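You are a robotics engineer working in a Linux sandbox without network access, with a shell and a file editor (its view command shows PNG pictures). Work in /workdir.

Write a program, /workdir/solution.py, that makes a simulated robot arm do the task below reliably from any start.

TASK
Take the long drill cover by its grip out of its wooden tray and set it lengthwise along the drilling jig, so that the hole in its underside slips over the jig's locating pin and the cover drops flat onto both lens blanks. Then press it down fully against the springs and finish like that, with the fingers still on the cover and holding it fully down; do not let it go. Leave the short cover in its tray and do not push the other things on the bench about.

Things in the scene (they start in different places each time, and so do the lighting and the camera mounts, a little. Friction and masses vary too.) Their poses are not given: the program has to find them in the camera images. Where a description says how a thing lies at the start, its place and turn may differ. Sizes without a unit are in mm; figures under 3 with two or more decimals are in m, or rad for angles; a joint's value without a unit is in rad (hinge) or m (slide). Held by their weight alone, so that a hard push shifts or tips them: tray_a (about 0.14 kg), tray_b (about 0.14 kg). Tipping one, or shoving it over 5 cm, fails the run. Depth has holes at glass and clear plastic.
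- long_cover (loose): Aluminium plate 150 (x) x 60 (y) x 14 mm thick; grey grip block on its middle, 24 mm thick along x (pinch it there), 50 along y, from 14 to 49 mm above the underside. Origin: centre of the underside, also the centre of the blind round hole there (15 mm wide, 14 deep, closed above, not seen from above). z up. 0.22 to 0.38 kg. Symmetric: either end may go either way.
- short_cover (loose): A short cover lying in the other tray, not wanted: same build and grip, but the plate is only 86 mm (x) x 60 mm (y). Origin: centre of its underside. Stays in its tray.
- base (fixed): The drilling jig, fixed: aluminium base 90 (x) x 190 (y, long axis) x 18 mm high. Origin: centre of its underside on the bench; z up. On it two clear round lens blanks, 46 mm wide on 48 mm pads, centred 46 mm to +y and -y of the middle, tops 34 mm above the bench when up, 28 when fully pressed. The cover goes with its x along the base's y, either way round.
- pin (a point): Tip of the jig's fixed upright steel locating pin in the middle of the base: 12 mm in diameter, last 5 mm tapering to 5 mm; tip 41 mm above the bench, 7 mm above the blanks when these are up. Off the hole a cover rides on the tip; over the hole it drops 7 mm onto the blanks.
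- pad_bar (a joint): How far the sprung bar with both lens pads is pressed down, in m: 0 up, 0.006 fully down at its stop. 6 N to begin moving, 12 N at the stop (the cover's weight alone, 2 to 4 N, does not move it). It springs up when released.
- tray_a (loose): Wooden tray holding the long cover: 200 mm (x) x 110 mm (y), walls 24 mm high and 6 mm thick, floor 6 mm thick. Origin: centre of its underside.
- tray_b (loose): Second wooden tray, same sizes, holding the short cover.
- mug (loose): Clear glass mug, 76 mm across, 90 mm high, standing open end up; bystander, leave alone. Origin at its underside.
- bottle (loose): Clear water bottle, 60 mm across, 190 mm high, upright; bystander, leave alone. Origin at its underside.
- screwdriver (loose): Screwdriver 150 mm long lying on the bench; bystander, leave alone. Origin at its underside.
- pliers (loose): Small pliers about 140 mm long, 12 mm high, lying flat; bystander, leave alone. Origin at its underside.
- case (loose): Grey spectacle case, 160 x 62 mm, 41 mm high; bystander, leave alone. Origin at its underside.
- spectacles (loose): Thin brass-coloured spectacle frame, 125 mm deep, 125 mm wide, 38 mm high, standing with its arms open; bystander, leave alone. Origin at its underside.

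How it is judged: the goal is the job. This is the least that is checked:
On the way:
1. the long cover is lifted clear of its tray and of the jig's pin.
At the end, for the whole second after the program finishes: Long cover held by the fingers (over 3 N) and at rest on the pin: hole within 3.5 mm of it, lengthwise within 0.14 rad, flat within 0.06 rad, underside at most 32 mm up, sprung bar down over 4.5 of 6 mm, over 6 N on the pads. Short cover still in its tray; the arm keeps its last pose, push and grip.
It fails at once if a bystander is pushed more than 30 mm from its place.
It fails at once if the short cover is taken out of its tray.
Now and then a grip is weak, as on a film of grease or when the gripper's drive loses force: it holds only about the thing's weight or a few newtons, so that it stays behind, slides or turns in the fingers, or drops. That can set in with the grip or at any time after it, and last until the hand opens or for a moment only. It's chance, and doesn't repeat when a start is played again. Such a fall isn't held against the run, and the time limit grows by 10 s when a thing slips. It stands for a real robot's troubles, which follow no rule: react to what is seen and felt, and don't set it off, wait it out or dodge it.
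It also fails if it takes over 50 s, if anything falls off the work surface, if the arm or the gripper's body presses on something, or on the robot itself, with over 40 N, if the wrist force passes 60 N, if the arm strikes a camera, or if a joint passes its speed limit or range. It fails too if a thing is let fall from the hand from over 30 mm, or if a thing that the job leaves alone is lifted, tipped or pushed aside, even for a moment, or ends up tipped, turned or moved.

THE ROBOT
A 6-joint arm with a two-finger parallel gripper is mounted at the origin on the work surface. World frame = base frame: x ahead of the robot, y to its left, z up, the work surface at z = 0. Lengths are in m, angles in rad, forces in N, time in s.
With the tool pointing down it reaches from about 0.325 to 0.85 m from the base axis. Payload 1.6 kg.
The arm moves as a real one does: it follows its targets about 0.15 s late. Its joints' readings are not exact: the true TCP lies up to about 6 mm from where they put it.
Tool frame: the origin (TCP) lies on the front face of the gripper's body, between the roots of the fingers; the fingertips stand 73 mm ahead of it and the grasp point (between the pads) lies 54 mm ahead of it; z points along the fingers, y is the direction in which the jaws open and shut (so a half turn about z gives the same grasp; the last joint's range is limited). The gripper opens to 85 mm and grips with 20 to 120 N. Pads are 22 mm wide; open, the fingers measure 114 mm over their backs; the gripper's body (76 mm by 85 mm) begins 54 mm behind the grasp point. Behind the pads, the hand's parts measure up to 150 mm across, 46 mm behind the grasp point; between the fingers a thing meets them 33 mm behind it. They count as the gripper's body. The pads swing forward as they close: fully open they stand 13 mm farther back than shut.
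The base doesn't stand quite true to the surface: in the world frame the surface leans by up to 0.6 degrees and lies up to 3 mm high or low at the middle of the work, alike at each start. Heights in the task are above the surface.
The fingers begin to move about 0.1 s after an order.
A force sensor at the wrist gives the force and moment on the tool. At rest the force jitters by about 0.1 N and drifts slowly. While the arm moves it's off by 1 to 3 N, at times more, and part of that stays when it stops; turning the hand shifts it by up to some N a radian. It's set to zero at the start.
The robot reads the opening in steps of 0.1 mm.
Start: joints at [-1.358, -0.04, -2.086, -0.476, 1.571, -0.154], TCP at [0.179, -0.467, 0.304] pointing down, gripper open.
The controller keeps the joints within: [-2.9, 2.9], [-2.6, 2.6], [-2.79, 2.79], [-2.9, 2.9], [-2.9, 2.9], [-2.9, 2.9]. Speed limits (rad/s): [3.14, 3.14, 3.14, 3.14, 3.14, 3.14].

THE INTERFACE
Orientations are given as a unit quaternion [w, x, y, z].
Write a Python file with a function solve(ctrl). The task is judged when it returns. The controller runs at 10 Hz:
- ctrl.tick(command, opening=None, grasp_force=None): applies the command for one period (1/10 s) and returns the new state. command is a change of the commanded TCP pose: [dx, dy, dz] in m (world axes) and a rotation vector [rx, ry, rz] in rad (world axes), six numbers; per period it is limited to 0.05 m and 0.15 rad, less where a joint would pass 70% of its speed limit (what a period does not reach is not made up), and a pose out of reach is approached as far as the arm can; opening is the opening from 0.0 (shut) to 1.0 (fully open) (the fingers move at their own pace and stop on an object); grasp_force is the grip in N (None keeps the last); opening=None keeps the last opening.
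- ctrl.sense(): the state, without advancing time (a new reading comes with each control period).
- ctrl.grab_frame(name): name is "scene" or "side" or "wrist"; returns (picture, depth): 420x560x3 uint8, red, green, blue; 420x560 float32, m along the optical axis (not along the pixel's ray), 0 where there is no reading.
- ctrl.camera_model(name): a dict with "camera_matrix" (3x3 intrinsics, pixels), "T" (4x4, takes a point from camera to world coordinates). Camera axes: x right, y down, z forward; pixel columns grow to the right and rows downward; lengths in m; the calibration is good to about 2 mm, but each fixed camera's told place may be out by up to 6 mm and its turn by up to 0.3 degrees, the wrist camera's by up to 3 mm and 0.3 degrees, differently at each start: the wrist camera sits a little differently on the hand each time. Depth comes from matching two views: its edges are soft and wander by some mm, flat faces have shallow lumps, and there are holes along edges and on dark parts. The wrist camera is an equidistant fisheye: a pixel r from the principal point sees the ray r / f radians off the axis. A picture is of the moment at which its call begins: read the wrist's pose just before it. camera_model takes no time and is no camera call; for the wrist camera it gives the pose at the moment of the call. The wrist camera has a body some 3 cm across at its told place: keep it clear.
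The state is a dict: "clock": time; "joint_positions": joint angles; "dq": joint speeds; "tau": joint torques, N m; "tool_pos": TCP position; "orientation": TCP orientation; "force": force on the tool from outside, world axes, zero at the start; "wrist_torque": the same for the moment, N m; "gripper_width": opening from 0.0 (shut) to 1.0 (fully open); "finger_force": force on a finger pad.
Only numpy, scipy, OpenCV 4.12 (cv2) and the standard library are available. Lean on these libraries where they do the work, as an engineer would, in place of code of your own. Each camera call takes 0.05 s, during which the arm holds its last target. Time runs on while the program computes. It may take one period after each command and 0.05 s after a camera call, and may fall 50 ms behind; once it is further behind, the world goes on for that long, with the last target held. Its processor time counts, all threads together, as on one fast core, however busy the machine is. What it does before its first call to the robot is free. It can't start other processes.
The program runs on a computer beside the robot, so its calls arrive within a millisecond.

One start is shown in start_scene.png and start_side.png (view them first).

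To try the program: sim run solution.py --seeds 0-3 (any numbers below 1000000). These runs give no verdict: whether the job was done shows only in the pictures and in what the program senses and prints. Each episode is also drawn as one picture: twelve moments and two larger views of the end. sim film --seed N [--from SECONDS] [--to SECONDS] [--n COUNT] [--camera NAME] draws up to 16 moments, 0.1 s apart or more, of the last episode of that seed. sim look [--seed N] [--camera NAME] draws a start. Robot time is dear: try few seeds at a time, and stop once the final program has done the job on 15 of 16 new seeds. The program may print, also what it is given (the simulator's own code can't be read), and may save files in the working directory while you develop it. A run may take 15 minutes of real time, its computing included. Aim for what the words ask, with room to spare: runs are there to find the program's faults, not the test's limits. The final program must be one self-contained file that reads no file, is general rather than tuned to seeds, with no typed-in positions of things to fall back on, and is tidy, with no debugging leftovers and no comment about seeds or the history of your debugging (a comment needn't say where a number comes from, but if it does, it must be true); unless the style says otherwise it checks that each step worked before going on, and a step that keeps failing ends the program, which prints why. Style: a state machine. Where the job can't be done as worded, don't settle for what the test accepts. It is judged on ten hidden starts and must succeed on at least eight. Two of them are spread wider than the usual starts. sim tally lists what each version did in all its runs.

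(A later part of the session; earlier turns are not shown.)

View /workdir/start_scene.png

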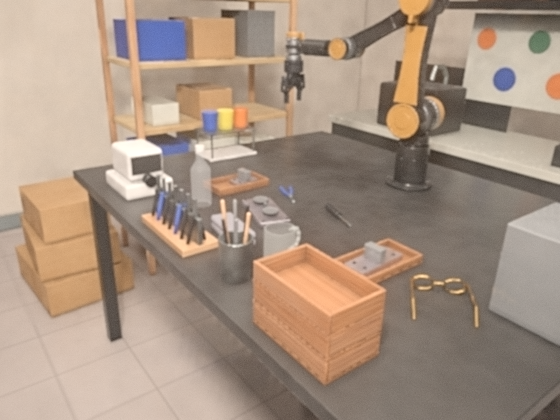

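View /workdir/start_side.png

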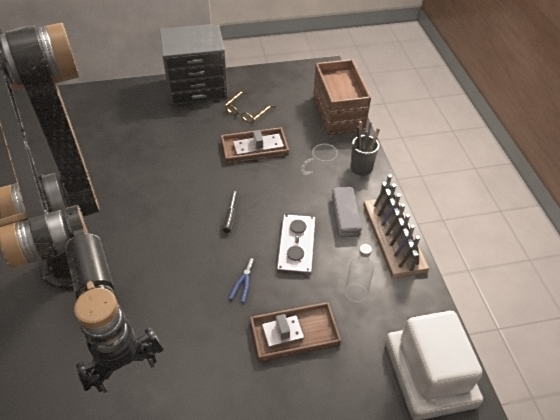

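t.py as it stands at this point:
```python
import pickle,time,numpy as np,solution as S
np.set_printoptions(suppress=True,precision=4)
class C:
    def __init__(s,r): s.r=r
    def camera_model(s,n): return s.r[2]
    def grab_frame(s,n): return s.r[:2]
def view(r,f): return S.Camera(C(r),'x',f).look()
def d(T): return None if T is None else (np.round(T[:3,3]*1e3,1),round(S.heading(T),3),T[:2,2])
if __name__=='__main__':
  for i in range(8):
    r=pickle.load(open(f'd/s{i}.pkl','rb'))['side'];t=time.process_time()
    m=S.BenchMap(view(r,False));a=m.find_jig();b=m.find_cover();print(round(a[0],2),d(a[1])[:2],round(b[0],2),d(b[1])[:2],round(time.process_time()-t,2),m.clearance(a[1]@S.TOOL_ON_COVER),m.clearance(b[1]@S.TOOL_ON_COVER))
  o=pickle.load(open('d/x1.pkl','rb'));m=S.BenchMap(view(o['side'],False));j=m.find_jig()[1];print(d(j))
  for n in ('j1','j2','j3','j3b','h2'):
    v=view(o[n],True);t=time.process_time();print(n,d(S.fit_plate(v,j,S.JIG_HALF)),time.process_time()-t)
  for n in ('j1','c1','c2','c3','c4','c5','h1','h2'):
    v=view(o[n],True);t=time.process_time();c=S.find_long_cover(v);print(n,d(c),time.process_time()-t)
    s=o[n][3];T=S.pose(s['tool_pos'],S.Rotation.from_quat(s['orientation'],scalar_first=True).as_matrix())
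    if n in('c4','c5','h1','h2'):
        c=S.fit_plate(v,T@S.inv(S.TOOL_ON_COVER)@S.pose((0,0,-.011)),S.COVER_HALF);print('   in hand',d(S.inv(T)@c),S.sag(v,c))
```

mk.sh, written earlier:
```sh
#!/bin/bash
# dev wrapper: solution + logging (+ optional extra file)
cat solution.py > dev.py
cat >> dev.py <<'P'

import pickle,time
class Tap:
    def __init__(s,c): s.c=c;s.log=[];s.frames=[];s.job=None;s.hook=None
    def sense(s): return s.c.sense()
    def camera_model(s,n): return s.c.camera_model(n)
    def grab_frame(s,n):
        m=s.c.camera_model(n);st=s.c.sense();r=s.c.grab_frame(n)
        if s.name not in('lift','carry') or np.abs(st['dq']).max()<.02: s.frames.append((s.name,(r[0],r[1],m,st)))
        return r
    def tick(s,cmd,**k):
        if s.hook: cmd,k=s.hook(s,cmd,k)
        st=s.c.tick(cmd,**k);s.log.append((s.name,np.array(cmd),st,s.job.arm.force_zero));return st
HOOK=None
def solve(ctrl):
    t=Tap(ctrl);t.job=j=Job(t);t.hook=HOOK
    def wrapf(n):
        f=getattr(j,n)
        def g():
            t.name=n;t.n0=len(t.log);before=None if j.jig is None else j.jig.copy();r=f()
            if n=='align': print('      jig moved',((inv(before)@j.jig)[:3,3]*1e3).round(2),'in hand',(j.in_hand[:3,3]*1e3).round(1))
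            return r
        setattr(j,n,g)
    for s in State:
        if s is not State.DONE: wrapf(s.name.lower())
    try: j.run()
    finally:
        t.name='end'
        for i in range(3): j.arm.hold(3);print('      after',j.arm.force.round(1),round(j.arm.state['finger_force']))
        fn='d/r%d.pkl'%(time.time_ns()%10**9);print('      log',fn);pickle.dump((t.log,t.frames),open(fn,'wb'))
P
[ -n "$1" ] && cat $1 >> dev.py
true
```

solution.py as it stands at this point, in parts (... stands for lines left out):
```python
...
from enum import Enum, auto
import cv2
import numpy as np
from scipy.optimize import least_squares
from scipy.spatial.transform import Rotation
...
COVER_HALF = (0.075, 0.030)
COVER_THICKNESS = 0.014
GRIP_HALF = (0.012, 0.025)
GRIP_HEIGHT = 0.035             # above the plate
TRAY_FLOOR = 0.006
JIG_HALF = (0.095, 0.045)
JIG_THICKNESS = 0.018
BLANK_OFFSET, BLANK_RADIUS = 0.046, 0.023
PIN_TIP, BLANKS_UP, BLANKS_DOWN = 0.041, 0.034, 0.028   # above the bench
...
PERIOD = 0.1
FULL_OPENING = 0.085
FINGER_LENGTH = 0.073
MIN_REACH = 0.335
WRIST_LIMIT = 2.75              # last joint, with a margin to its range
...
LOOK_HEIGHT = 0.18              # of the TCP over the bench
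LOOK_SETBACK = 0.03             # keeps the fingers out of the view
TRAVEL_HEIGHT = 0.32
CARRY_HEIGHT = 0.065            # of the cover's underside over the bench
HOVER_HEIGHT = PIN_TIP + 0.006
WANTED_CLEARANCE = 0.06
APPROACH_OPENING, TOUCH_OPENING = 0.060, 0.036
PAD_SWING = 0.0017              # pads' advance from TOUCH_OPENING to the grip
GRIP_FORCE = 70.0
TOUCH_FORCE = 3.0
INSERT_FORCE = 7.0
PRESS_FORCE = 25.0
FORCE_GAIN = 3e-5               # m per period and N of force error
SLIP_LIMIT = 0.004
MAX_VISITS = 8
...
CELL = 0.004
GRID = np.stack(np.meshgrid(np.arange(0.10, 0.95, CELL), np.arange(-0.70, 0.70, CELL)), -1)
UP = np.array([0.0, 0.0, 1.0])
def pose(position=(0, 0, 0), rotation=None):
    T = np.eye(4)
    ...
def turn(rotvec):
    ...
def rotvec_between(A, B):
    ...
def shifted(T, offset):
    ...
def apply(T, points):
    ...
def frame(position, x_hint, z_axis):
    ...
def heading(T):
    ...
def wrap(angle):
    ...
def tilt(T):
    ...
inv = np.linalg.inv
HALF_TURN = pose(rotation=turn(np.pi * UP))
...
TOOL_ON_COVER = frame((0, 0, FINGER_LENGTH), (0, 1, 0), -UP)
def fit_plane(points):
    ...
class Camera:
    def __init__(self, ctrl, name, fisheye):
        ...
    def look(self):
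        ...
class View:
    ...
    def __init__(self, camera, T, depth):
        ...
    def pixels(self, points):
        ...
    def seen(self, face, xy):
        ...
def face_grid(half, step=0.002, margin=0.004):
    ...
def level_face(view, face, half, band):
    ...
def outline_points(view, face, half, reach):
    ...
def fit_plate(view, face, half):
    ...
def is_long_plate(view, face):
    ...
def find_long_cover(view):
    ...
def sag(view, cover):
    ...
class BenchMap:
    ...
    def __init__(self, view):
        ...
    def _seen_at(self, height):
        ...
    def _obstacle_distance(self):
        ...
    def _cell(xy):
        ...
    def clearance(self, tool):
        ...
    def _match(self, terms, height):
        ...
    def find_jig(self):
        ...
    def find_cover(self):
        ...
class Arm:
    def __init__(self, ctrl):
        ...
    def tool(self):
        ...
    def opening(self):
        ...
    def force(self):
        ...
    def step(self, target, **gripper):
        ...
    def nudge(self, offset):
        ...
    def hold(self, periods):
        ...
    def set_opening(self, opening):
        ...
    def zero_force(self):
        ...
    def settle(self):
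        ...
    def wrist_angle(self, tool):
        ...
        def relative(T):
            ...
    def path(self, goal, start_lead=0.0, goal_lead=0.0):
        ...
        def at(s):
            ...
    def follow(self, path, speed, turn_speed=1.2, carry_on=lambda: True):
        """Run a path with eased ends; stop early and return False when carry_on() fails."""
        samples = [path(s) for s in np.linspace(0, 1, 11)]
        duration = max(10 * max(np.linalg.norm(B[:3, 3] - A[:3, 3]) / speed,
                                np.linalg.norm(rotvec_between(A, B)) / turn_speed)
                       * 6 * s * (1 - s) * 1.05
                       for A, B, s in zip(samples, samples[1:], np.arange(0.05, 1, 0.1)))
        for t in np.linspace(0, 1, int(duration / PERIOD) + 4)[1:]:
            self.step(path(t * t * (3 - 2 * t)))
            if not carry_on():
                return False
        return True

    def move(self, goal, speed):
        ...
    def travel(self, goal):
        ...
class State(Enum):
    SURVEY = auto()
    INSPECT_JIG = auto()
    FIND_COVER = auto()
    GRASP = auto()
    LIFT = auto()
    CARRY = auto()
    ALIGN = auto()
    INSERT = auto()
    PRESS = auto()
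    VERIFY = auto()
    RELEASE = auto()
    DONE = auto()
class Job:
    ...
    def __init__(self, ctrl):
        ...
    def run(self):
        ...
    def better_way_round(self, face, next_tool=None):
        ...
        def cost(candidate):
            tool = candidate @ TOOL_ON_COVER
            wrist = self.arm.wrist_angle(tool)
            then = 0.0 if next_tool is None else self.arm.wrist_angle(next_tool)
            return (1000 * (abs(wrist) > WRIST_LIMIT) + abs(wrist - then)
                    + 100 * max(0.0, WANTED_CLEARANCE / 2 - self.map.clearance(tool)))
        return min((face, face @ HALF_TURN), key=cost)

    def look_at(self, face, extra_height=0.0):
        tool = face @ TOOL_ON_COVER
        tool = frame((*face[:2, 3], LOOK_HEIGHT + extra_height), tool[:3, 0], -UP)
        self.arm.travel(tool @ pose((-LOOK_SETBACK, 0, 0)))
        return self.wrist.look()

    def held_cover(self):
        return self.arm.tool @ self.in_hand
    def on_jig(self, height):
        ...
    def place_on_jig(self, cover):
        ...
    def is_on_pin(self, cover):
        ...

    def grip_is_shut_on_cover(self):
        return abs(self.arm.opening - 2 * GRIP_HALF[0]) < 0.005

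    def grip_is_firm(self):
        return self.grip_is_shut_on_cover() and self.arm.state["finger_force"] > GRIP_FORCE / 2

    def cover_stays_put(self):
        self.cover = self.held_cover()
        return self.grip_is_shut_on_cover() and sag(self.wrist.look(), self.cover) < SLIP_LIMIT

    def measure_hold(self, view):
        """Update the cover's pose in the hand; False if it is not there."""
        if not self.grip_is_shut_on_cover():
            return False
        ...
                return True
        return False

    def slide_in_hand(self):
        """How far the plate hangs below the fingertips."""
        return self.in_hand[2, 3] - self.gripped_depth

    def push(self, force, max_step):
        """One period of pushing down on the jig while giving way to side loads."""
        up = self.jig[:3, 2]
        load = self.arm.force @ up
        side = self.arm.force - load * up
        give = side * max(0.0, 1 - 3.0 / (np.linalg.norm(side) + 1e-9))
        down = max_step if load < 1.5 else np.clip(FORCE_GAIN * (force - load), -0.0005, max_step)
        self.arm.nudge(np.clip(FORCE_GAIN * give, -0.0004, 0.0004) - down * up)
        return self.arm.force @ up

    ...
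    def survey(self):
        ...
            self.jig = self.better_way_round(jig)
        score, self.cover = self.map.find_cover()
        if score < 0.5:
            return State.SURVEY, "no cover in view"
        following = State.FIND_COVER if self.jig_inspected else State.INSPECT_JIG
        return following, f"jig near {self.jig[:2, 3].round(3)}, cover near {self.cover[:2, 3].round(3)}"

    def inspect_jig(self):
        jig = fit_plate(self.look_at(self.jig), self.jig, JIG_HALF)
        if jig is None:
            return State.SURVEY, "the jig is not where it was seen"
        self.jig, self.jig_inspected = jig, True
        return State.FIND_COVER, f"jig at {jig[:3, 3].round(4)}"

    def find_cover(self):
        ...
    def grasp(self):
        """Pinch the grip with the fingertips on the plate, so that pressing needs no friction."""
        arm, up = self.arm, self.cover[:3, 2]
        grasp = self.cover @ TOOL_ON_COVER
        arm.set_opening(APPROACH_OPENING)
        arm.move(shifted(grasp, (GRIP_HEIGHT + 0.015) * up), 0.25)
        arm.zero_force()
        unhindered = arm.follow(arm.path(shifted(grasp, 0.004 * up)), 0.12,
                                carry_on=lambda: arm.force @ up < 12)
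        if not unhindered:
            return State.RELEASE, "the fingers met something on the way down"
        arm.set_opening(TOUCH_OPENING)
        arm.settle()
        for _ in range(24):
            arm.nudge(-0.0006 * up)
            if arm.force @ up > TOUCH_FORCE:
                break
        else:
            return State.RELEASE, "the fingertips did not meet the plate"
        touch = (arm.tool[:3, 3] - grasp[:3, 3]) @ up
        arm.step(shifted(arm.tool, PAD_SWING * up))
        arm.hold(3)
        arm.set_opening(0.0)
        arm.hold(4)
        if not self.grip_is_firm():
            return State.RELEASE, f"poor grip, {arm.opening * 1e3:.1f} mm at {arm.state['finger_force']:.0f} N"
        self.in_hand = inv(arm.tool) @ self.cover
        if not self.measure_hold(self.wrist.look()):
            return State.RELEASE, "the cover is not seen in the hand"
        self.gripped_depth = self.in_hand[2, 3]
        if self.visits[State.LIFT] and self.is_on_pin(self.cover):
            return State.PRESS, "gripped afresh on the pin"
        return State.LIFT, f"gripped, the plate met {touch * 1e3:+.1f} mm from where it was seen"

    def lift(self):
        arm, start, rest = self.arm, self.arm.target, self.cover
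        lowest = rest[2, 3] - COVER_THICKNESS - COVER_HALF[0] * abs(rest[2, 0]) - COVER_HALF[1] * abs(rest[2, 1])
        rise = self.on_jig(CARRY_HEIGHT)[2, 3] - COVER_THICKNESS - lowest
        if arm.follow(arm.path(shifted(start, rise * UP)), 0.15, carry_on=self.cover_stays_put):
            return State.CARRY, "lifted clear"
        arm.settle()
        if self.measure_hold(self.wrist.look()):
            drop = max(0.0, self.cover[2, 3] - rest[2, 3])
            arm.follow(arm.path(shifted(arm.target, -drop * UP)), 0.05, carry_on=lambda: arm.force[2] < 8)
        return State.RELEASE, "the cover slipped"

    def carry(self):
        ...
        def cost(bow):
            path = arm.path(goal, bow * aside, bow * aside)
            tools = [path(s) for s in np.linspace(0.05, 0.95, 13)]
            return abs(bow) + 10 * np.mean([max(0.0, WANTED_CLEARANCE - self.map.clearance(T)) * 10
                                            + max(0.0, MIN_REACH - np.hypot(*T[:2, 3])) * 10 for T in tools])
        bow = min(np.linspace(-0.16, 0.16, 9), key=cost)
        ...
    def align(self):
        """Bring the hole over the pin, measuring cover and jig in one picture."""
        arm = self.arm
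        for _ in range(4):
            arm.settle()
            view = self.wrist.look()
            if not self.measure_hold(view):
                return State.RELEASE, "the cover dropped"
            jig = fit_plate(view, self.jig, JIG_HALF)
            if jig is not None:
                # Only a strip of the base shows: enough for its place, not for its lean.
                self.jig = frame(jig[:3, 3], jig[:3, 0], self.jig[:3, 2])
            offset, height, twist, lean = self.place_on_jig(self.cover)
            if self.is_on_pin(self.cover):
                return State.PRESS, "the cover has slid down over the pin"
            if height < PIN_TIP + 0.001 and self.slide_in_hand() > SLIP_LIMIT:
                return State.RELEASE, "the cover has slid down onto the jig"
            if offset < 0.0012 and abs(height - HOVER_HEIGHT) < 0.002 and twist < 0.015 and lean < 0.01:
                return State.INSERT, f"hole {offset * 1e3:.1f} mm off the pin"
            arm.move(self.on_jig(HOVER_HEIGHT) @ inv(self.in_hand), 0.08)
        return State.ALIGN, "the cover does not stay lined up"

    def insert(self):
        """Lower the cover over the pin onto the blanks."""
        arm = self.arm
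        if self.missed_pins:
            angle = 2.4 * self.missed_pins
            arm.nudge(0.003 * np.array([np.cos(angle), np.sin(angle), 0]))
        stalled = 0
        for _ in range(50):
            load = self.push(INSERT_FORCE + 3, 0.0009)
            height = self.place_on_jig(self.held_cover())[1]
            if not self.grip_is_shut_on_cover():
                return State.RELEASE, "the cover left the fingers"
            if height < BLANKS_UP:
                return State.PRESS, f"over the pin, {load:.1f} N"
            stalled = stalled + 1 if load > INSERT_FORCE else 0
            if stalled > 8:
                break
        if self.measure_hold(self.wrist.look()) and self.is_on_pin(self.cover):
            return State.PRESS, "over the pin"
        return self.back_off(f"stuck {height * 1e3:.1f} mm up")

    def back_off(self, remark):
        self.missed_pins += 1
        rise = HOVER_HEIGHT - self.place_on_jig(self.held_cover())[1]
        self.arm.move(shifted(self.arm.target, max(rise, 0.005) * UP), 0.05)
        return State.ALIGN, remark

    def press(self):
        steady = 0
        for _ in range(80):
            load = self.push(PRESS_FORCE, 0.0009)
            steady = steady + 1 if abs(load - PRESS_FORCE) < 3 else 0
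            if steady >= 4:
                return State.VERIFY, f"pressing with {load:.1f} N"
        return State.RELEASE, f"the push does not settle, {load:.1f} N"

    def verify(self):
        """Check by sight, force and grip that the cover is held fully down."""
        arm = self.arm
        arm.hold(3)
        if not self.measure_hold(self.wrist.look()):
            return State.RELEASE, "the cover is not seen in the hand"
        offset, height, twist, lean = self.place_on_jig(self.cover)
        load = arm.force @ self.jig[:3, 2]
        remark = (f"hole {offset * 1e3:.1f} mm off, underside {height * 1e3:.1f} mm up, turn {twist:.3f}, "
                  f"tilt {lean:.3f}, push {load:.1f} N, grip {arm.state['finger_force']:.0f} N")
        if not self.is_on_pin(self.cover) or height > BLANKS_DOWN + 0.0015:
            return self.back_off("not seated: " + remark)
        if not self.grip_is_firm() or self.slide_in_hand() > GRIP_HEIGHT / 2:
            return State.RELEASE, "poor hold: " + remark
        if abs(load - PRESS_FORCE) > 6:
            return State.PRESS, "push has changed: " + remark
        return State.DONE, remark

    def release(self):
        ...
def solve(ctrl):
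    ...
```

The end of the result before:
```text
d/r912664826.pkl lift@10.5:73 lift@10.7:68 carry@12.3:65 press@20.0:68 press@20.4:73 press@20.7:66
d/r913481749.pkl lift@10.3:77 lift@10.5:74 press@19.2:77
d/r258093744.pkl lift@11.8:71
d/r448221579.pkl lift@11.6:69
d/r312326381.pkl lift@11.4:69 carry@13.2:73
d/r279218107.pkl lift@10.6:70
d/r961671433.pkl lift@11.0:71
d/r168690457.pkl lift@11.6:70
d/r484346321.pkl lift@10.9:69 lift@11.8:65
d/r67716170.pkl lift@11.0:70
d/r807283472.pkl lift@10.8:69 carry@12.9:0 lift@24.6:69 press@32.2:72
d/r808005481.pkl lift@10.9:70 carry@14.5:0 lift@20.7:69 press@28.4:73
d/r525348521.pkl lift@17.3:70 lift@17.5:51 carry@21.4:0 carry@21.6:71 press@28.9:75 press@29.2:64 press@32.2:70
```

```bash
cd /workdir; python3 - <<'E'
s=open('solution.py').read()
def R(a,b):
    global s
    assert s.count(a)==1,a
    s=s.replace(a,b)
R("PAD_SWING = 0.0017","PAD_SWING = 0.0015")
R("> GRIP_FORCE / 2","> 0.7 * GRIP_FORCE")
R("""        if arm.follow(arm.path(shifted(start, rise * UP)), 0.15, carry_on=self.cover_stays_put):
""","""        if arm.follow(arm.path(shifted(start, rise * UP)), 0.15,
                      carry_on=lambda: self.grip_is_firm() and self.cover_stays_put()):
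""")
R('''        return State.RELEASE, "the cover slipped"''','''        return State.RELEASE, "the grip gave way"''')
R("abs(height - HOVER_HEIGHT) < 0.002","abs(height - HOVER_HEIGHT) < 0.004")
R("""    def press(self):
        steady = 0
        for _ in range(80):
""",'''    def press(self):
        """Push the seated cover down to the stop and hold the push steady."""
        if not (self.measure_hold(self.wrist.look()) and self.hold_is_sound()):
            return State.RELEASE, "the hold is too poor to press with"
        steady = 0
        for _ in range(70):
''')
R("""            steady = steady + 1 if""","""            if not self.grip_is_firm():
                return State.RELEASE, "the grip gave way"
            steady = steady + 1 if""")
R("not self.grip_is_firm() or self.slide_in_hand() > GRIP_HEIGHT / 2","not self.hold_is_sound()")
R("""    def push(self, force""",'''    def hold_is_sound(self):
        """Whether the grip is firm, with the fingertips still square on the plate."""
        return (self.grip_is_firm() and self.slide_in_hand() < SLIP_LIMIT
                and tilt(TOOL_ON_COVER @ self.in_hand) < 0.08)

    def push(self, force''')
# keep the helper with the other helpers
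i=s.index("    def back_off(");k=s.index("    def press(")
b=s[i:k];s=s[:i]+s[k:]
b=b.replace("remark):\n",'remark):\n        """Raise the cover off the pin to line it up again."""\n')
R("    # States.\n",b+"    # States.\n")
open('solution.py','w').write(s)
E
cat > r.sh <<'E'
run(){ (cat inj.py; echo "$2") > i.py; ./mk.sh i.py; sim run dev.py --seeds $1-$1 | grep -v -e after -e 'jig moved' -e printed -e '1 run' -e SURVEY:.jig -e INSPECT; }
E
. ./r.sh
echo "== missed pin"; run 13 "
def HOOK(t,cmd,k):
    if t.name=='insert' and not hasattr(t,'x'): t.x=1;cmd=cmd+np.r_[.006,.004,0,0,0,0]
    return cmd,k"
echo "== drop off the long edge of the jig"; run 14 "
H0=HOOK
def HOOK(t,cmd,k):
    if t.name=='align' and not hasattr(t,'x'):
        t.x=1;y=t.job.jig[:3,1]*-np.sign(t.job.jig[0,1])
        for i in range(4): t.c.tick(np.r_[y*.0105,0,0,0])
        for i in range(3): t.c.tick(np.zeros(6))
        for i in range(3): t.c.tick(np.zeros(6),opening=.5)
        k=dict(opening=0.)
    return cmd,k"
echo "== drop at hover"; run 15 "PH='insert';COND=lambda t,j:True;DUR=2;OPEN=30"
```

```text
== missed pin
seed 13: ran (29.89 s, 0.39 s of it while the program computed)
  peaks (forces smoothed over 0.04 s; joint_speed as a share of its limit): {'wrist_N': 23.78, 'joint_speed': 0.26}
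      7.4 s  FIND_COVER: cover at [ 0.4454 -0.3301  0.0239], tilted 0.005
     11.5 s  GRASP: gripped, the plate met -4.0 mm from where it was seen
     12.9 s  LIFT: lifted clear
     16.5 s  CARRY: over the jig, path bowed +0.04
     17.8 s  ALIGN: hole 1.0 mm off the pin
     20.1 s  INSERT: stuck 40.7 mm up
     21.2 s  ALIGN: hole 0.3 mm off the pin
     23.7 s  INSERT: over the pin, 7.1 N
     27.3 s  PRESS: pressing with 23.3 N
     27.6 s  VERIFY: hole 0.3 mm off, underside 27.9 mm up, turn 0.005, tilt 0.006, push 23.2 N, grip 74 N
          log d/r691743599.pkl
seed 13 drawn, picture: /workdir/pics/film_24_13.png
== drop off the long edge of the jig
seed 14: ran (40.65 s, 0.95 s of it while the program computed)
  peaks (forces smoothed over 0.04 s; joint_speed as a share of its limit): {'wrist_N': 4.8, 'joint_speed': 0.29}
      6.4 s  FIND_COVER: cover at [0.5509 0.2858 0.0243], tilted 0.006
     10.5 s  GRASP: gripped, the plate met -3.1 mm from where it was seen
     11.8 s  LIFT: lifted clear
     14.5 s  CARRY: over the jig, path bowed -0.04
     15.8 s  ALIGN: the cover dropped
     16.8 s  RELEASE: hand open
     17.5 s  FIND_COVER: no long cover in view
     18.7 s  FIND_COVER: no long cover in view
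     24.9 s  FIND_COVER: no long cover in view
     26.2 s  FIND_COVER: no long cover in view
     31.7 s  FIND_COVER: no long cover in view
     32.8 s  FIND_COVER: no long cover in view
     38.4 s  FIND_COVER: no long cover in view
          log d/r112669826.pkl
seed 14 drawn, picture: /workdir/pics/film_25_14.png
== drop at hover
seed 15: ran (27.59 s, 0.64 s of it while the program computed)
  peaks (forces smoothed over 0.04 s; joint_speed as a share of its limit): {'wrist_N': 27.36, 'joint_speed': 0.47}
      6.9 s  FIND_COVER: cover at [0.4057 0.3129 0.0247], tilted 0.012
     11.0 s  GRASP: gripped, the plate met -3.8 mm from where it was seen
     12.3 s  LIFT: lifted clear
     14.4 s  CARRY: over the jig, path bowed +0.00
     15.7 s  ALIGN: hole 0.5 mm off the pin
          INJECT at 15.7417 [0.527 0.042 0.136]
     16.0 s  INSERT: the cover left the fingers
     17.0 s  RELEASE: hand open
     17.8 s  FIND_COVER: cover at [0.5285 0.0449 0.052 ], tilted 0.004
     22.0 s  GRASP: gripped afresh on the pin
     25.0 s  PRESS: pressing with 23.0 N
     25.3 s  VERIFY: hole 0.9 mm off, underside 28.0 mm up, turn 0.010, tilt 0.007, push 22.8 N, grip 74 N
          log d/r696961948.pkl
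seed 15 drawn, picture: /workdir/pics/film_26_15.png
```

```bash
cd /workdir; cat > v4.py <<'E'
from t import *
import cv2,sys
L,F=pickle.load(open(sys.argv[1],'rb'));fr=[r for n,r in F if n=='find_cover'][1:4];out=[]
for r in fr:
    v=view(r,True);x=cv2.applyColorMap(np.clip((np.nan_to_num(v.points[...,2])+.01)/.13*255,0,255).astype('u1'),cv2.COLORMAP_TURBO);x[r[1]==0]=0
    out.append(np.vstack([r[0][...,::-1],x]))
cv2.imwrite('d/a.png',np.hstack(out))
E
python3 v4.py d/r112669826.pkl
```

View /workdir/d/a.png

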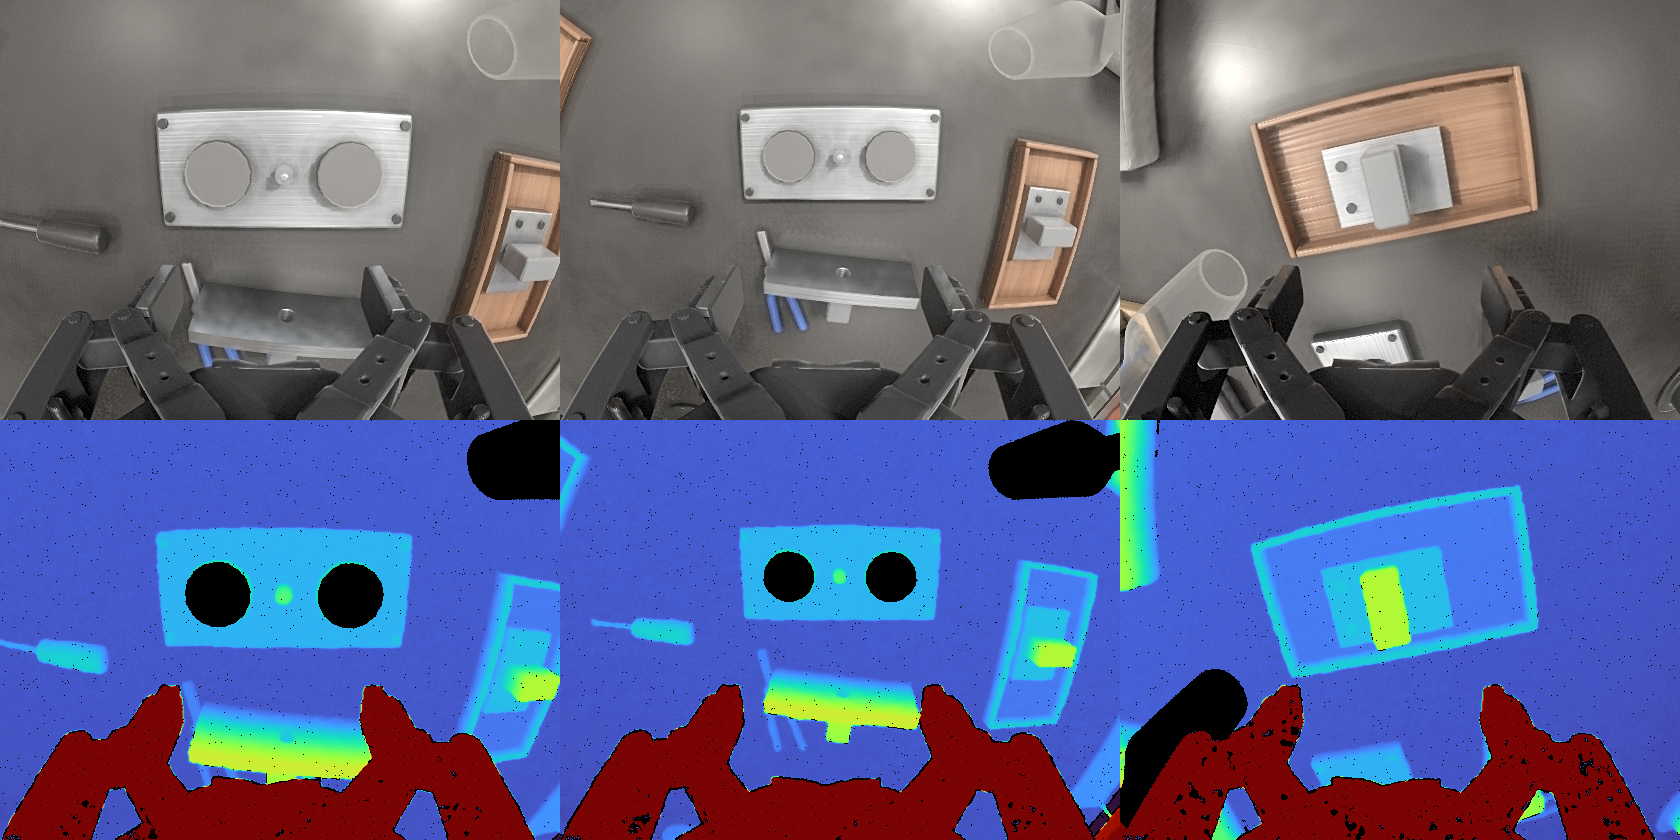

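```bash
cd /workdir; python3 - <<'E'
s=open('solution.py').read()
def R(a,b):
    global s
    assert s.count(a)==1,a
    s=s.replace(a,b)
i=s.index("        samples = [path(s) for s in np.linspace(0, 1, 11)]");k=s.index("            if not carry_on():")
s=s[:i]+'''        def eased(t):
            return path(t * t * (3 - 2 * t))
        pieces = 20
        samples = [eased(t) for t in np.linspace(0, 1, pieces + 1)]
        duration = pieces * max(max(np.linalg.norm(B[:3, 3] - A[:3, 3]) / speed,
                                    np.linalg.norm(rotvec_between(A, B)) / turn_speed)
                                for A, B in zip(samples, samples[1:]))
        for t in np.linspace(0, 1, int(duration / PERIOD) + 4)[1:]:
            self.step(eased(t))
'''+s[k:]
R("""            return abs(bow) + 10 * np.mean([max(0.0, WANTED_CLEARANCE - self.map.clearance(T)) * 10
                                            + max(0.0, MIN_REACH - np.hypot(*T[:2, 3])) * 10 for T in tools])
""","""            shortfall = [max(0.0, WANTED_CLEARANCE - self.map.clearance(T))
                         + max(0.0, MIN_REACH - np.hypot(*T[:2, 3])) for T in tools]
            return abs(bow) + 100 * np.mean(shortfall)
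""")
R("""            if self.is_on_pin(self.cover):
                return State.PRESS, "the cover has slid down over the pin"
""","")
R("""        lowest = rest[2, 3] - COVER_THICKNESS - COVER_HALF[0] * abs(rest[2, 0]) - COVER_HALF[1] * abs(rest[2, 1])
        rise = self.on_jig(CARRY_HEIGHT)[2, 3] - COVER_THICKNESS - lowest
""","""        lowest_corner = rest[2, 3] - np.abs(rest[2, :2]) @ COVER_HALF
        rise = self.on_jig(CARRY_HEIGHT)[2, 3] - lowest_corner
""")
R("    def lift(self):\n",'    def lift(self):\n        """Raise the cover straight up; put it back down if the grip gives way."""\n')
R("    def inspect_jig(self):\n",'    def inspect_jig(self):\n        """Measure the jig from above, with the hand turned as it will be for placing."""\n')
R("""        touch = (arm.tool[:3, 3] - grasp[:3, 3]) @ up
""","")
R('''f"gripped, the plate met {touch * 1e3:+.1f} mm from where it was seen"''','''f"gripped with {arm.state['finger_force']:.0f} N"''')
R("""        if self.missed_pins:
""","""        if self.missed_pins:        # after a miss, try a different place around the aim
""")
R("""    def cover_stays_put(self):
""",'''    def cover_stays_put(self):
        """Check on the move that the cover has not shifted in the hand, and note where it is."""
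''')
R("""    def look_at(self, face, extra_height=0.0):
""",'''    def look_at(self, face, extra_height=0.0):
        """Bring the wrist camera over a face and take a picture."""
''')
open('solution.py','w').write(s)
E
awk 'length>115' solution.py; sed -n '/^class Job/,$p' solution.py; sim run solution.py --seeds 100-107 | grep -v -e drawn -e printed -e SURVEY:.jig -e INSPECT
```

```text
class Job:
    """Each state is the method of its name and returns (next state, remark)."""

    def __init__(self, ctrl):
        self.arm = Arm(ctrl)
        self.side = Camera(ctrl, "side", fisheye=False)
        self.wrist = Camera(ctrl, "wrist", fisheye=True)
        self.home = self.arm.tool
        self.visits = dict.fromkeys(State, 0)
        self.map = None
        self.jig = None             # turned so that the hand suits it as it would a cover
        self.jig_inspected = False
        self.cover = None           # last known pose, turned like the jig to suit the hand
        self.in_hand = None         # the cover in the tool frame
        self.gripped_depth = None   # the plate along the tool's axis, as first gripped
        self.failed_looks = 0
        self.missed_pins = 0

    def run(self):
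        state, remark = State.SURVEY, "start"
        while state is not State.DONE:
            self.visits[state] += 1
            if self.visits[state] > MAX_VISITS:
                print(f"Giving up after {MAX_VISITS} tries at {state.name}: {remark}")
                return
            following, remark = getattr(self, state.name.lower())()
            print(f"{self.arm.state['clock']:5.1f} s  {state.name}: {remark}")
            state = following

    # Helpers.

    def better_way_round(self, face, next_tool=None):
        """The face or its half turn, whichever gives the hand more room and less to turn."""
        def cost(candidate):
            tool = candidate @ TOOL_ON_COVER
            wrist = self.arm.wrist_angle(tool)
            then = 0.0 if next_tool is None else self.arm.wrist_angle(next_tool)
            return (1000 * (abs(wrist) > WRIST_LIMIT) + abs(wrist - then)
                    + 100 * max(0.0, WANTED_CLEARANCE / 2 - self.map.clearance(tool)))
        return min((face, face @ HALF_TURN), key=cost)

    def look_at(self, face, extra_height=0.0):
        """Bring the wrist camera over a face and take a picture."""
        tool = face @ TOOL_ON_COVER
        tool = frame((*face[:2, 3], LOOK_HEIGHT + extra_height), tool[:3, 0], -UP)
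        self.arm.travel(tool @ pose((-LOOK_SETBACK, 0, 0)))
        return self.wrist.look()

    def held_cover(self):
        return self.arm.tool @ self.in_hand

    def on_jig(self, height):
        """Pose of the cover centred on the jig with its underside `height` over the bench."""
        return self.jig @ pose((0, 0, height + COVER_THICKNESS - JIG_THICKNESS))

    def place_on_jig(self, cover):
        """(distance from the pin, underside's height, turn, tilt) of a cover."""
        T = inv(self.jig) @ cover
        underside = apply(T, -COVER_THICKNESS * UP)
        return (np.hypot(*underside[:2]), underside[2] + JIG_THICKNESS,
                abs(wrap(2 * heading(T))) / 2, tilt(T))

    def is_on_pin(self, cover):
        offset, height, twist, lean = self.place_on_jig(cover)
        return offset < 0.003 and height < BLANKS_UP + 0.002 and twist < 0.06 and lean < 0.03

    def grip_is_shut_on_cover(self):
        return abs(self.arm.opening - 2 * GRIP_HALF[0]) < 0.005

    def grip_is_firm(self):
        return self.grip_is_shut_on_cover() and self.arm.state["finger_force"] > 0.7 * GRIP_FORCE

    def cover_stays_put(self):
        """Check on the move that the cover has not shifted in the hand, and note where it is."""
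        self.cover = self.held_cover()
        return self.grip_is_shut_on_cover() and sag(self.wrist.look(), self.cover) < SLIP_LIMIT

    def measure_hold(self, view):
        """Update the cover's pose in the hand; False if it is not there."""
        if not self.grip_is_shut_on_cover():
            return False
        expected = self.held_cover()
        for slide in np.arange(0, GRIP_HEIGHT, 0.008):
            cover = fit_plate(view, expected @ pose((0, 0, -slide)), COVER_HALF)
            if cover is not None:
                self.cover = cover
                self.in_hand = inv(self.arm.tool) @ cover
                return True
        return False

    def slide_in_hand(self):
        """How far the plate hangs below the fingertips."""
        return self.in_hand[2, 3] - self.gripped_depth

    def hold_is_sound(self):
        """Whether the grip is firm, with the fingertips still square on the plate."""
        return (self.grip_is_firm() and self.slide_in_hand() < SLIP_LIMIT
                and tilt(TOOL_ON_COVER @ self.in_hand) < 0.08)

    def push(self, force, max_step):
        """One period of pushing down on the jig while giving way to side loads."""
        up = self.jig[:3, 2]
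        load = self.arm.force @ up
        side = self.arm.force - load * up
        give = side * max(0.0, 1 - 3.0 / (np.linalg.norm(side) + 1e-9))
        down = max_step if load < 1.5 else np.clip(FORCE_GAIN * (force - load), -0.0005, max_step)
        self.arm.nudge(np.clip(FORCE_GAIN * give, -0.0004, 0.0004) - down * up)
        return self.arm.force @ up

    def back_off(self, remark):
        """Raise the cover off the pin to line it up again."""
        self.missed_pins += 1
        rise = HOVER_HEIGHT - self.place_on_jig(self.held_cover())[1]
        self.arm.move(shifted(self.arm.target, max(rise, 0.005) * UP), 0.05)
        return State.ALIGN, remark

    # States.

    def survey(self):
        """Find the jig and the long cover roughly, from the side camera."""
        if self.visits[State.SURVEY] > 1:
            self.arm.travel(self.home)
        self.map = BenchMap(self.side.look())
        if not self.jig_inspected:
            score, jig = self.map.find_jig()
            if score < 0.6:
                return State.SURVEY, "no jig in view"
            self.jig = self.better_way_round(jig)
        score, self.cover = self.map.find_cover()
        if score < 0.5:
            return State.SURVEY, "no cover in view"
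        following = State.FIND_COVER if self.jig_inspected else State.INSPECT_JIG
        return following, f"jig near {self.jig[:2, 3].round(3)}, cover near {self.cover[:2, 3].round(3)}"

    def inspect_jig(self):
        """Measure the jig from above, with the hand turned as it will be for placing."""
        jig = fit_plate(self.look_at(self.jig), self.jig, JIG_HALF)
        if jig is None:
            return State.SURVEY, "the jig is not where it was seen"
        self.jig, self.jig_inspected = jig, True
        return State.FIND_COVER, f"jig at {jig[:3, 3].round(4)}"

    def find_cover(self):
        """Measure the cover from above where it was last seen, from higher up if need be."""
        jig_tool = self.jig @ TOOL_ON_COVER
        view = self.look_at(self.better_way_round(self.cover, jig_tool), 0.07 * self.failed_looks)
        cover = find_long_cover(view)
        if cover is None:
            self.failed_looks = (self.failed_looks + 1) % 2
            return State.FIND_COVER if self.failed_looks else State.SURVEY, "no long cover in view"
        self.failed_looks = 0
        self.cover = self.better_way_round(cover, jig_tool)
        if np.linalg.norm((cover[:3, 3] - self.arm.tool[:3, 3])[:2]) > 0.1:
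            return State.FIND_COVER, "cover seen off to one side"
        return State.GRASP, f"cover at {cover[:3, 3].round(4)}, tilted {tilt(cover):.3f}"

    def grasp(self):
        """Pinch the grip with the fingertips on the plate, so that pressing needs no friction."""
        arm, up = self.arm, self.cover[:3, 2]
        grasp = self.cover @ TOOL_ON_COVER
        arm.set_opening(APPROACH_OPENING)
        arm.move(shifted(grasp, (GRIP_HEIGHT + 0.015) * up), 0.25)
        arm.zero_force()
        unhindered = arm.follow(arm.path(shifted(grasp, 0.004 * up)), 0.12,
                                carry_on=lambda: arm.force @ up < 12)
        if not unhindered:
            return State.RELEASE, "the fingers met something on the way down"
        arm.set_opening(TOUCH_OPENING)
        arm.settle()
        for _ in range(24):
            arm.nudge(-0.0006 * up)
            if arm.force @ up > TOUCH_FORCE:
                break
        else:
            return State.RELEASE, "the fingertips did not meet the plate"
        arm.step(shifted(arm.tool, PAD_SWING * up))
        arm.hold(3)
        arm.set_opening(0.0)
        arm.hold(4)
        if not self.grip_is_firm():
            return State.RELEASE, f"poor grip, {arm.opening * 1e3:.1f} mm at {arm.state['finger_force']:.0f} N"
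        self.in_hand = inv(arm.tool) @ self.cover
        if not self.measure_hold(self.wrist.look()):
            return State.RELEASE, "the cover is not seen in the hand"
        self.gripped_depth = self.in_hand[2, 3]
        if self.visits[State.LIFT] and self.is_on_pin(self.cover):
            return State.PRESS, "gripped afresh on the pin"
        return State.LIFT, f"gripped with {arm.state['finger_force']:.0f} N"

    def lift(self):
        """Raise the cover straight up; put it back down if the grip gives way."""
        arm, start, rest = self.arm, self.arm.target, self.cover
        lowest_corner = rest[2, 3] - np.abs(rest[2, :2]) @ COVER_HALF
        rise = self.on_jig(CARRY_HEIGHT)[2, 3] - lowest_corner
        if arm.follow(arm.path(shifted(start, rise * UP)), 0.15,
                      carry_on=lambda: self.grip_is_firm() and self.cover_stays_put()):
            return State.CARRY, "lifted clear"
        arm.settle()
        if self.measure_hold(self.wrist.look()):
            drop = max(0.0, self.cover[2, 3] - rest[2, 3])
            arm.follow(arm.path(shifted(arm.target, -drop * UP)), 0.05, carry_on=lambda: arm.force[2] < 8)
        return State.RELEASE, "the grip gave way"

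    def carry(self):
        """Carry the cover low to over the jig, bowing the path round anything tall."""
        arm = self.arm
        goal = self.on_jig(CARRY_HEIGHT) @ inv(self.in_hand)
        aside = np.cross(UP, goal[:3, 3] - arm.target[:3, 3])
        aside /= max(np.linalg.norm(aside), 0.1)

        def cost(bow):
            path = arm.path(goal, bow * aside, bow * aside)
            tools = [path(s) for s in np.linspace(0.05, 0.95, 13)]
            shortfall = [max(0.0, WANTED_CLEARANCE - self.map.clearance(T))
                         + max(0.0, MIN_REACH - np.hypot(*T[:2, 3])) for T in tools]
            return abs(bow) + 100 * np.mean(shortfall)
        bow = min(np.linspace(-0.16, 0.16, 9), key=cost)
        if arm.follow(arm.path(goal, bow * aside, bow * aside), 0.4, carry_on=self.cover_stays_put):
            return State.ALIGN, f"over the jig, path bowed {bow:+.2f}"
        arm.settle()
        if not self.measure_hold(self.wrist.look()):
            return State.RELEASE, "the cover dropped"
        arm.move(shifted(arm.target, (self.on_jig(CARRY_HEIGHT)[2, 3] - self.cover[2, 3]) * UP), 0.15)
        return State.CARRY, f"the cover slid {self.slide_in_hand() * 1e3:.0f} mm in the fingers"

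    def align(self):
        """Bring the hole over the pin, measuring cover and jig in one picture."""
        arm = self.arm
        for _ in range(4):
            arm.settle()
            view = self.wrist.look()
            if not self.measure_hold(view):
                return State.RELEASE, "the cover dropped"
            jig = fit_plate(view, self.jig, JIG_HALF)
            if jig is not None:
                # Only a strip of the base shows: enough for its place, not for its lean.
                self.jig = frame(jig[:3, 3], jig[:3, 0], self.jig[:3, 2])
            offset, height, twist, lean = self.place_on_jig(self.cover)
            if height < PIN_TIP + 0.001 and self.slide_in_hand() > SLIP_LIMIT:
                return State.RELEASE, "the cover has slid down onto the jig"
            if offset < 0.0012 and abs(height - HOVER_HEIGHT) < 0.004 and twist < 0.015 and lean < 0.01:
                return State.INSERT, f"hole {offset * 1e3:.1f} mm off the pin"
            arm.move(self.on_jig(HOVER_HEIGHT) @ inv(self.in_hand), 0.08)
        return State.ALIGN, "the cover does not stay lined up"

    def insert(self):
        """Lower the cover over the pin onto the blanks."""
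        arm = self.arm
        if self.missed_pins:        # after a miss, try a different place around the aim
            angle = 2.4 * self.missed_pins
            arm.nudge(0.003 * np.array([np.cos(angle), np.sin(angle), 0]))
        stalled = 0
        for _ in range(50):
            load = self.push(INSERT_FORCE + 3, 0.0009)
            height = self.place_on_jig(self.held_cover())[1]
            if not self.grip_is_shut_on_cover():
                return State.RELEASE, "the cover left the fingers"
            if height < BLANKS_UP:
                return State.PRESS, f"over the pin, {load:.1f} N"
            stalled = stalled + 1 if load > INSERT_FORCE else 0
            if stalled > 8:
                break
        if self.measure_hold(self.wrist.look()) and self.is_on_pin(self.cover):
            return State.PRESS, "over the pin"
        return self.back_off(f"stuck {height * 1e3:.1f} mm up")

    def press(self):
        """Push the seated cover down to the stop and hold the push steady."""
        if not (self.measure_hold(self.wrist.look()) and self.hold_is_sound()):
            return State.RELEASE, "the hold is too poor to press with"
        steady = 0
        for _ in range(70):
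            load = self.push(PRESS_FORCE, 0.0009)
            if not self.grip_is_firm():
                return State.RELEASE, "the grip gave way"
            steady = steady + 1 if abs(load - PRESS_FORCE) < 3 else 0
            if steady >= 4:
                return State.VERIFY, f"pressing with {load:.1f} N"
        return State.RELEASE, f"the push does not settle, {load:.1f} N"

    def verify(self):
        """Check by sight, force and grip that the cover is held fully down."""
        arm = self.arm
        arm.hold(3)
        if not self.measure_hold(self.wrist.look()):
            return State.RELEASE, "the cover is not seen in the hand"
        offset, height, twist, lean = self.place_on_jig(self.cover)
        load = arm.force @ self.jig[:3, 2]
        remark = (f"hole {offset * 1e3:.1f} mm off, underside {height * 1e3:.1f} mm up, turn {twist:.3f}, "
                  f"tilt {lean:.3f}, push {load:.1f} N, grip {arm.state['finger_force']:.0f} N")
        if not self.is_on_pin(self.cover) or height > BLANKS_DOWN + 0.0015:
            return self.back_off("not seated: " + remark)
        if not self.hold_is_sound():
            return State.RELEASE, "poor hold: " + remark
        if abs(load - PRESS_FORCE) > 6:
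            return State.PRESS, "push has changed: " + remark
        return State.DONE, remark

    def release(self):
        """Open the hand and draw it back, to take the cover afresh."""
        arm = self.arm
        arm.set_opening(APPROACH_OPENING)
        arm.hold(2)
        arm.move(arm.target @ pose((0, 0, -GRIP_HEIGHT)), 0.15)
        arm.set_opening(FULL_OPENING)
        return State.FIND_COVER, "hand open"


def solve(ctrl):
    Job(ctrl).run()
seed 100: ran (23.56 s, 0.51 s of it while the program computed)
  peaks (forces smoothed over 0.04 s; joint_speed as a share of its limit): {'wrist_N': 25.98, 'joint_speed': 0.31}
      7.2 s  FIND_COVER: cover at [0.4605 0.3404 0.0233], tilted 0.007
     11.1 s  GRASP: gripped with 70 N
     12.3 s  LIFT: lifted clear
     16.6 s  CARRY: over the jig, path bowed +0.00
     17.8 s  ALIGN: hole 0.7 mm off the pin
     19.6 s  INSERT: over the pin, 5.5 N
     21.9 s  PRESS: pressing with 22.4 N
     22.2 s  VERIFY: hole 0.9 mm off, underside 28.1 mm up, turn 0.001, tilt 0.003, push 21.6 N, grip 73 N
seed 101: ran (22.39 s, 0.39 s of it while the program computed)
  peaks (forces smoothed over 0.04 s; joint_speed as a share of its limit): {'wrist_N': 25.36, 'joint_speed': 0.3}
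      6.7 s  FIND_COVER: cover at [ 0.4267 -0.3963  0.0232], tilted 0.003
     10.6 s  GRASP: gripped with 71 N
     11.8 s  LIFT: lifted clear
     15.4 s  CARRY: over the jig, path bowed +0.00
     16.7 s  ALIGN: hole 0.7 mm off the pin
     18.4 s  INSERT: over the pin, 5.0 N
     20.7 s  PRESS: pressing with 22.6 N
     21.0 s  VERIFY: hole 0.4 mm off, underside 27.9 mm up, turn 0.000, tilt 0.005, push 21.8 N, grip 74 N
seed 102: ran (20.95 s, 0.4 s of it while the program computed)
  peaks (forces smoothed over 0.04 s; joint_speed as a share of its limit): {'wrist_N': 24.75, 'joint_speed': 0.34}
      6.9 s  FIND_COVER: cover at [ 0.4283 -0.2978  0.0192], tilted 0.005
     10.2 s  GRASP: gripped with 70 N
     11.4 s  LIFT: lifted clear
     14.0 s  CARRY: over the jig, path bowed +0.00
     15.3 s  ALIGN: hole 0.4 mm off the pin
     16.9 s  INSERT: over the pin, 3.3 N
     19.3 s  PRESS: pressing with 22.5 N
     19.6 s  VERIFY: hole 0.6 mm off, underside 27.9 mm up, turn 0.000, tilt 0.003, push 21.9 N, grip 74 N
seed 103: ran (23.22 s, 0.37 s of it while the program computed)
  peaks (forces smoothed over 0.04 s; joint_speed as a share of its limit): {'wrist_N': 24.96, 'joint_speed': 0.25}
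      7.6 s  FIND_COVER: cover at [0.3675 0.3571 0.0234], tilted 0.006
     11.4 s  GRASP: gripped with 71 N
     12.6 s  LIFT: lifted clear
     16.4 s  CARRY: over the jig, path bowed +0.00
     17.7 s  ALIGN: hole 0.3 mm off the pin
     19.3 s  INSERT: over the pin, 0.4 N
     21.6 s  PRESS: pressing with 24.7 N
     21.9 s  VERIFY: hole 0.4 mm off, underside 27.8 mm up, turn 0.001, tilt 0.003, push 25.5 N, grip 74 N
seed 104: ran (22.28 s, 0.33 s of it while the program computed)
  peaks (forces smoothed over 0.04 s; joint_speed as a share of its limit): {'wrist_N': 24.28, 'joint_speed': 0.29}
      6.2 s  FIND_COVER: cover at [0.5128 0.2974 0.024 ], tilted 0.008
     10.3 s  GRASP: gripped with 70 N
     11.5 s  LIFT: lifted clear
     14.6 s  CARRY: over the jig, path bowed +0.00
     15.9 s  ALIGN: hole 1.0 mm off the pin
     17.7 s  INSERT: over the pin, 5.0 N
     20.6 s  PRESS: pressing with 23.3 N
     20.9 s  VERIFY: hole 1.2 mm off, underside 28.0 mm up, turn 0.002, tilt 0.005, push 23.2 N, grip 73 N
seed 105: ran (22.08 s, 0.33 s of it while the program computed)
  peaks (forces smoothed over 0.04 s; joint_speed as a share of its limit): {'wrist_N': 26.86, 'joint_speed': 0.33}
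      6.5 s  FIND_COVER: cover at [ 0.5304 -0.3576  0.023 ], tilted 0.005
     10.4 s  GRASP: gripped with 70 N
     11.6 s  LIFT: lifted clear
     14.6 s  CARRY: over the jig, path bowed +0.00
     16.4 s  ALIGN: hole 0.2 mm off the pin
     18.1 s  INSERT: over the pin, 5.0 N
     20.4 s  PRESS: pressing with 22.7 N
     20.7 s  VERIFY: hole 0.2 mm off, underside 28.0 mm up, turn 0.000, tilt 0.003, push 21.0 N, grip 73 N
seed 106: ran (23.06 s, 0.46 s of it while the program computed)
  peaks (forces smoothed over 0.04 s; joint_speed as a share of its limit): {'wrist_N': 20.29, 'joint_speed': 0.28}
      6.8 s  FIND_COVER: cover at [0.5085 0.2232 0.0238], tilted 0.005
     10.8 s  GRASP: gripped with 70 N
     12.0 s  LIFT: lifted clear
     15.6 s  CARRY: over the jig, path bowed +0.00
     16.8 s  ALIGN: hole 0.3 mm off the pin
     18.6 s  INSERT: over the pin, 5.6 N
     21.4 s  PRESS: pressing with 22.9 N
     21.7 s  VERIFY: hole 0.5 mm off, underside 28.0 mm up, turn 0.002, tilt 0.002, push 23.1 N, grip 73 N
seed 107: ran (29.85 s, 0.35 s of it while the program computed)
  peaks (forces smoothed over 0.04 s; joint_speed as a share of its limit): {'wrist_N': 22.56, 'joint_speed': 0.31}
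      7.8 s  FIND_COVER: cover at [ 0.4016 -0.3533  0.0206], tilted 0.008
     11.4 s  GRASP: poor grip, 23.7 mm at 13 N
     12.4 s  RELEASE: hand open
     13.3 s  FIND_COVER: cover at [ 0.4015 -0.3531  0.0206], tilted 0.008
     16.9 s  GRASP: gripped with 70 N
     18.1 s  LIFT: lifted clear
     21.4 s  CARRY: over the jig, path bowed +0.00
     23.4 s  ALIGN: hole 0.3 mm off the pin
     25.1 s  INSERT: over the pin, 5.8 N
     28.2 s  PRESS: pressing with 23.0 N
     28.5 s  VERIFY: hole 0.3 mm off, underside 28.1 mm up, turn 0.000, tilt 0.005, push 23.0 N, grip 74 N
8 run
```

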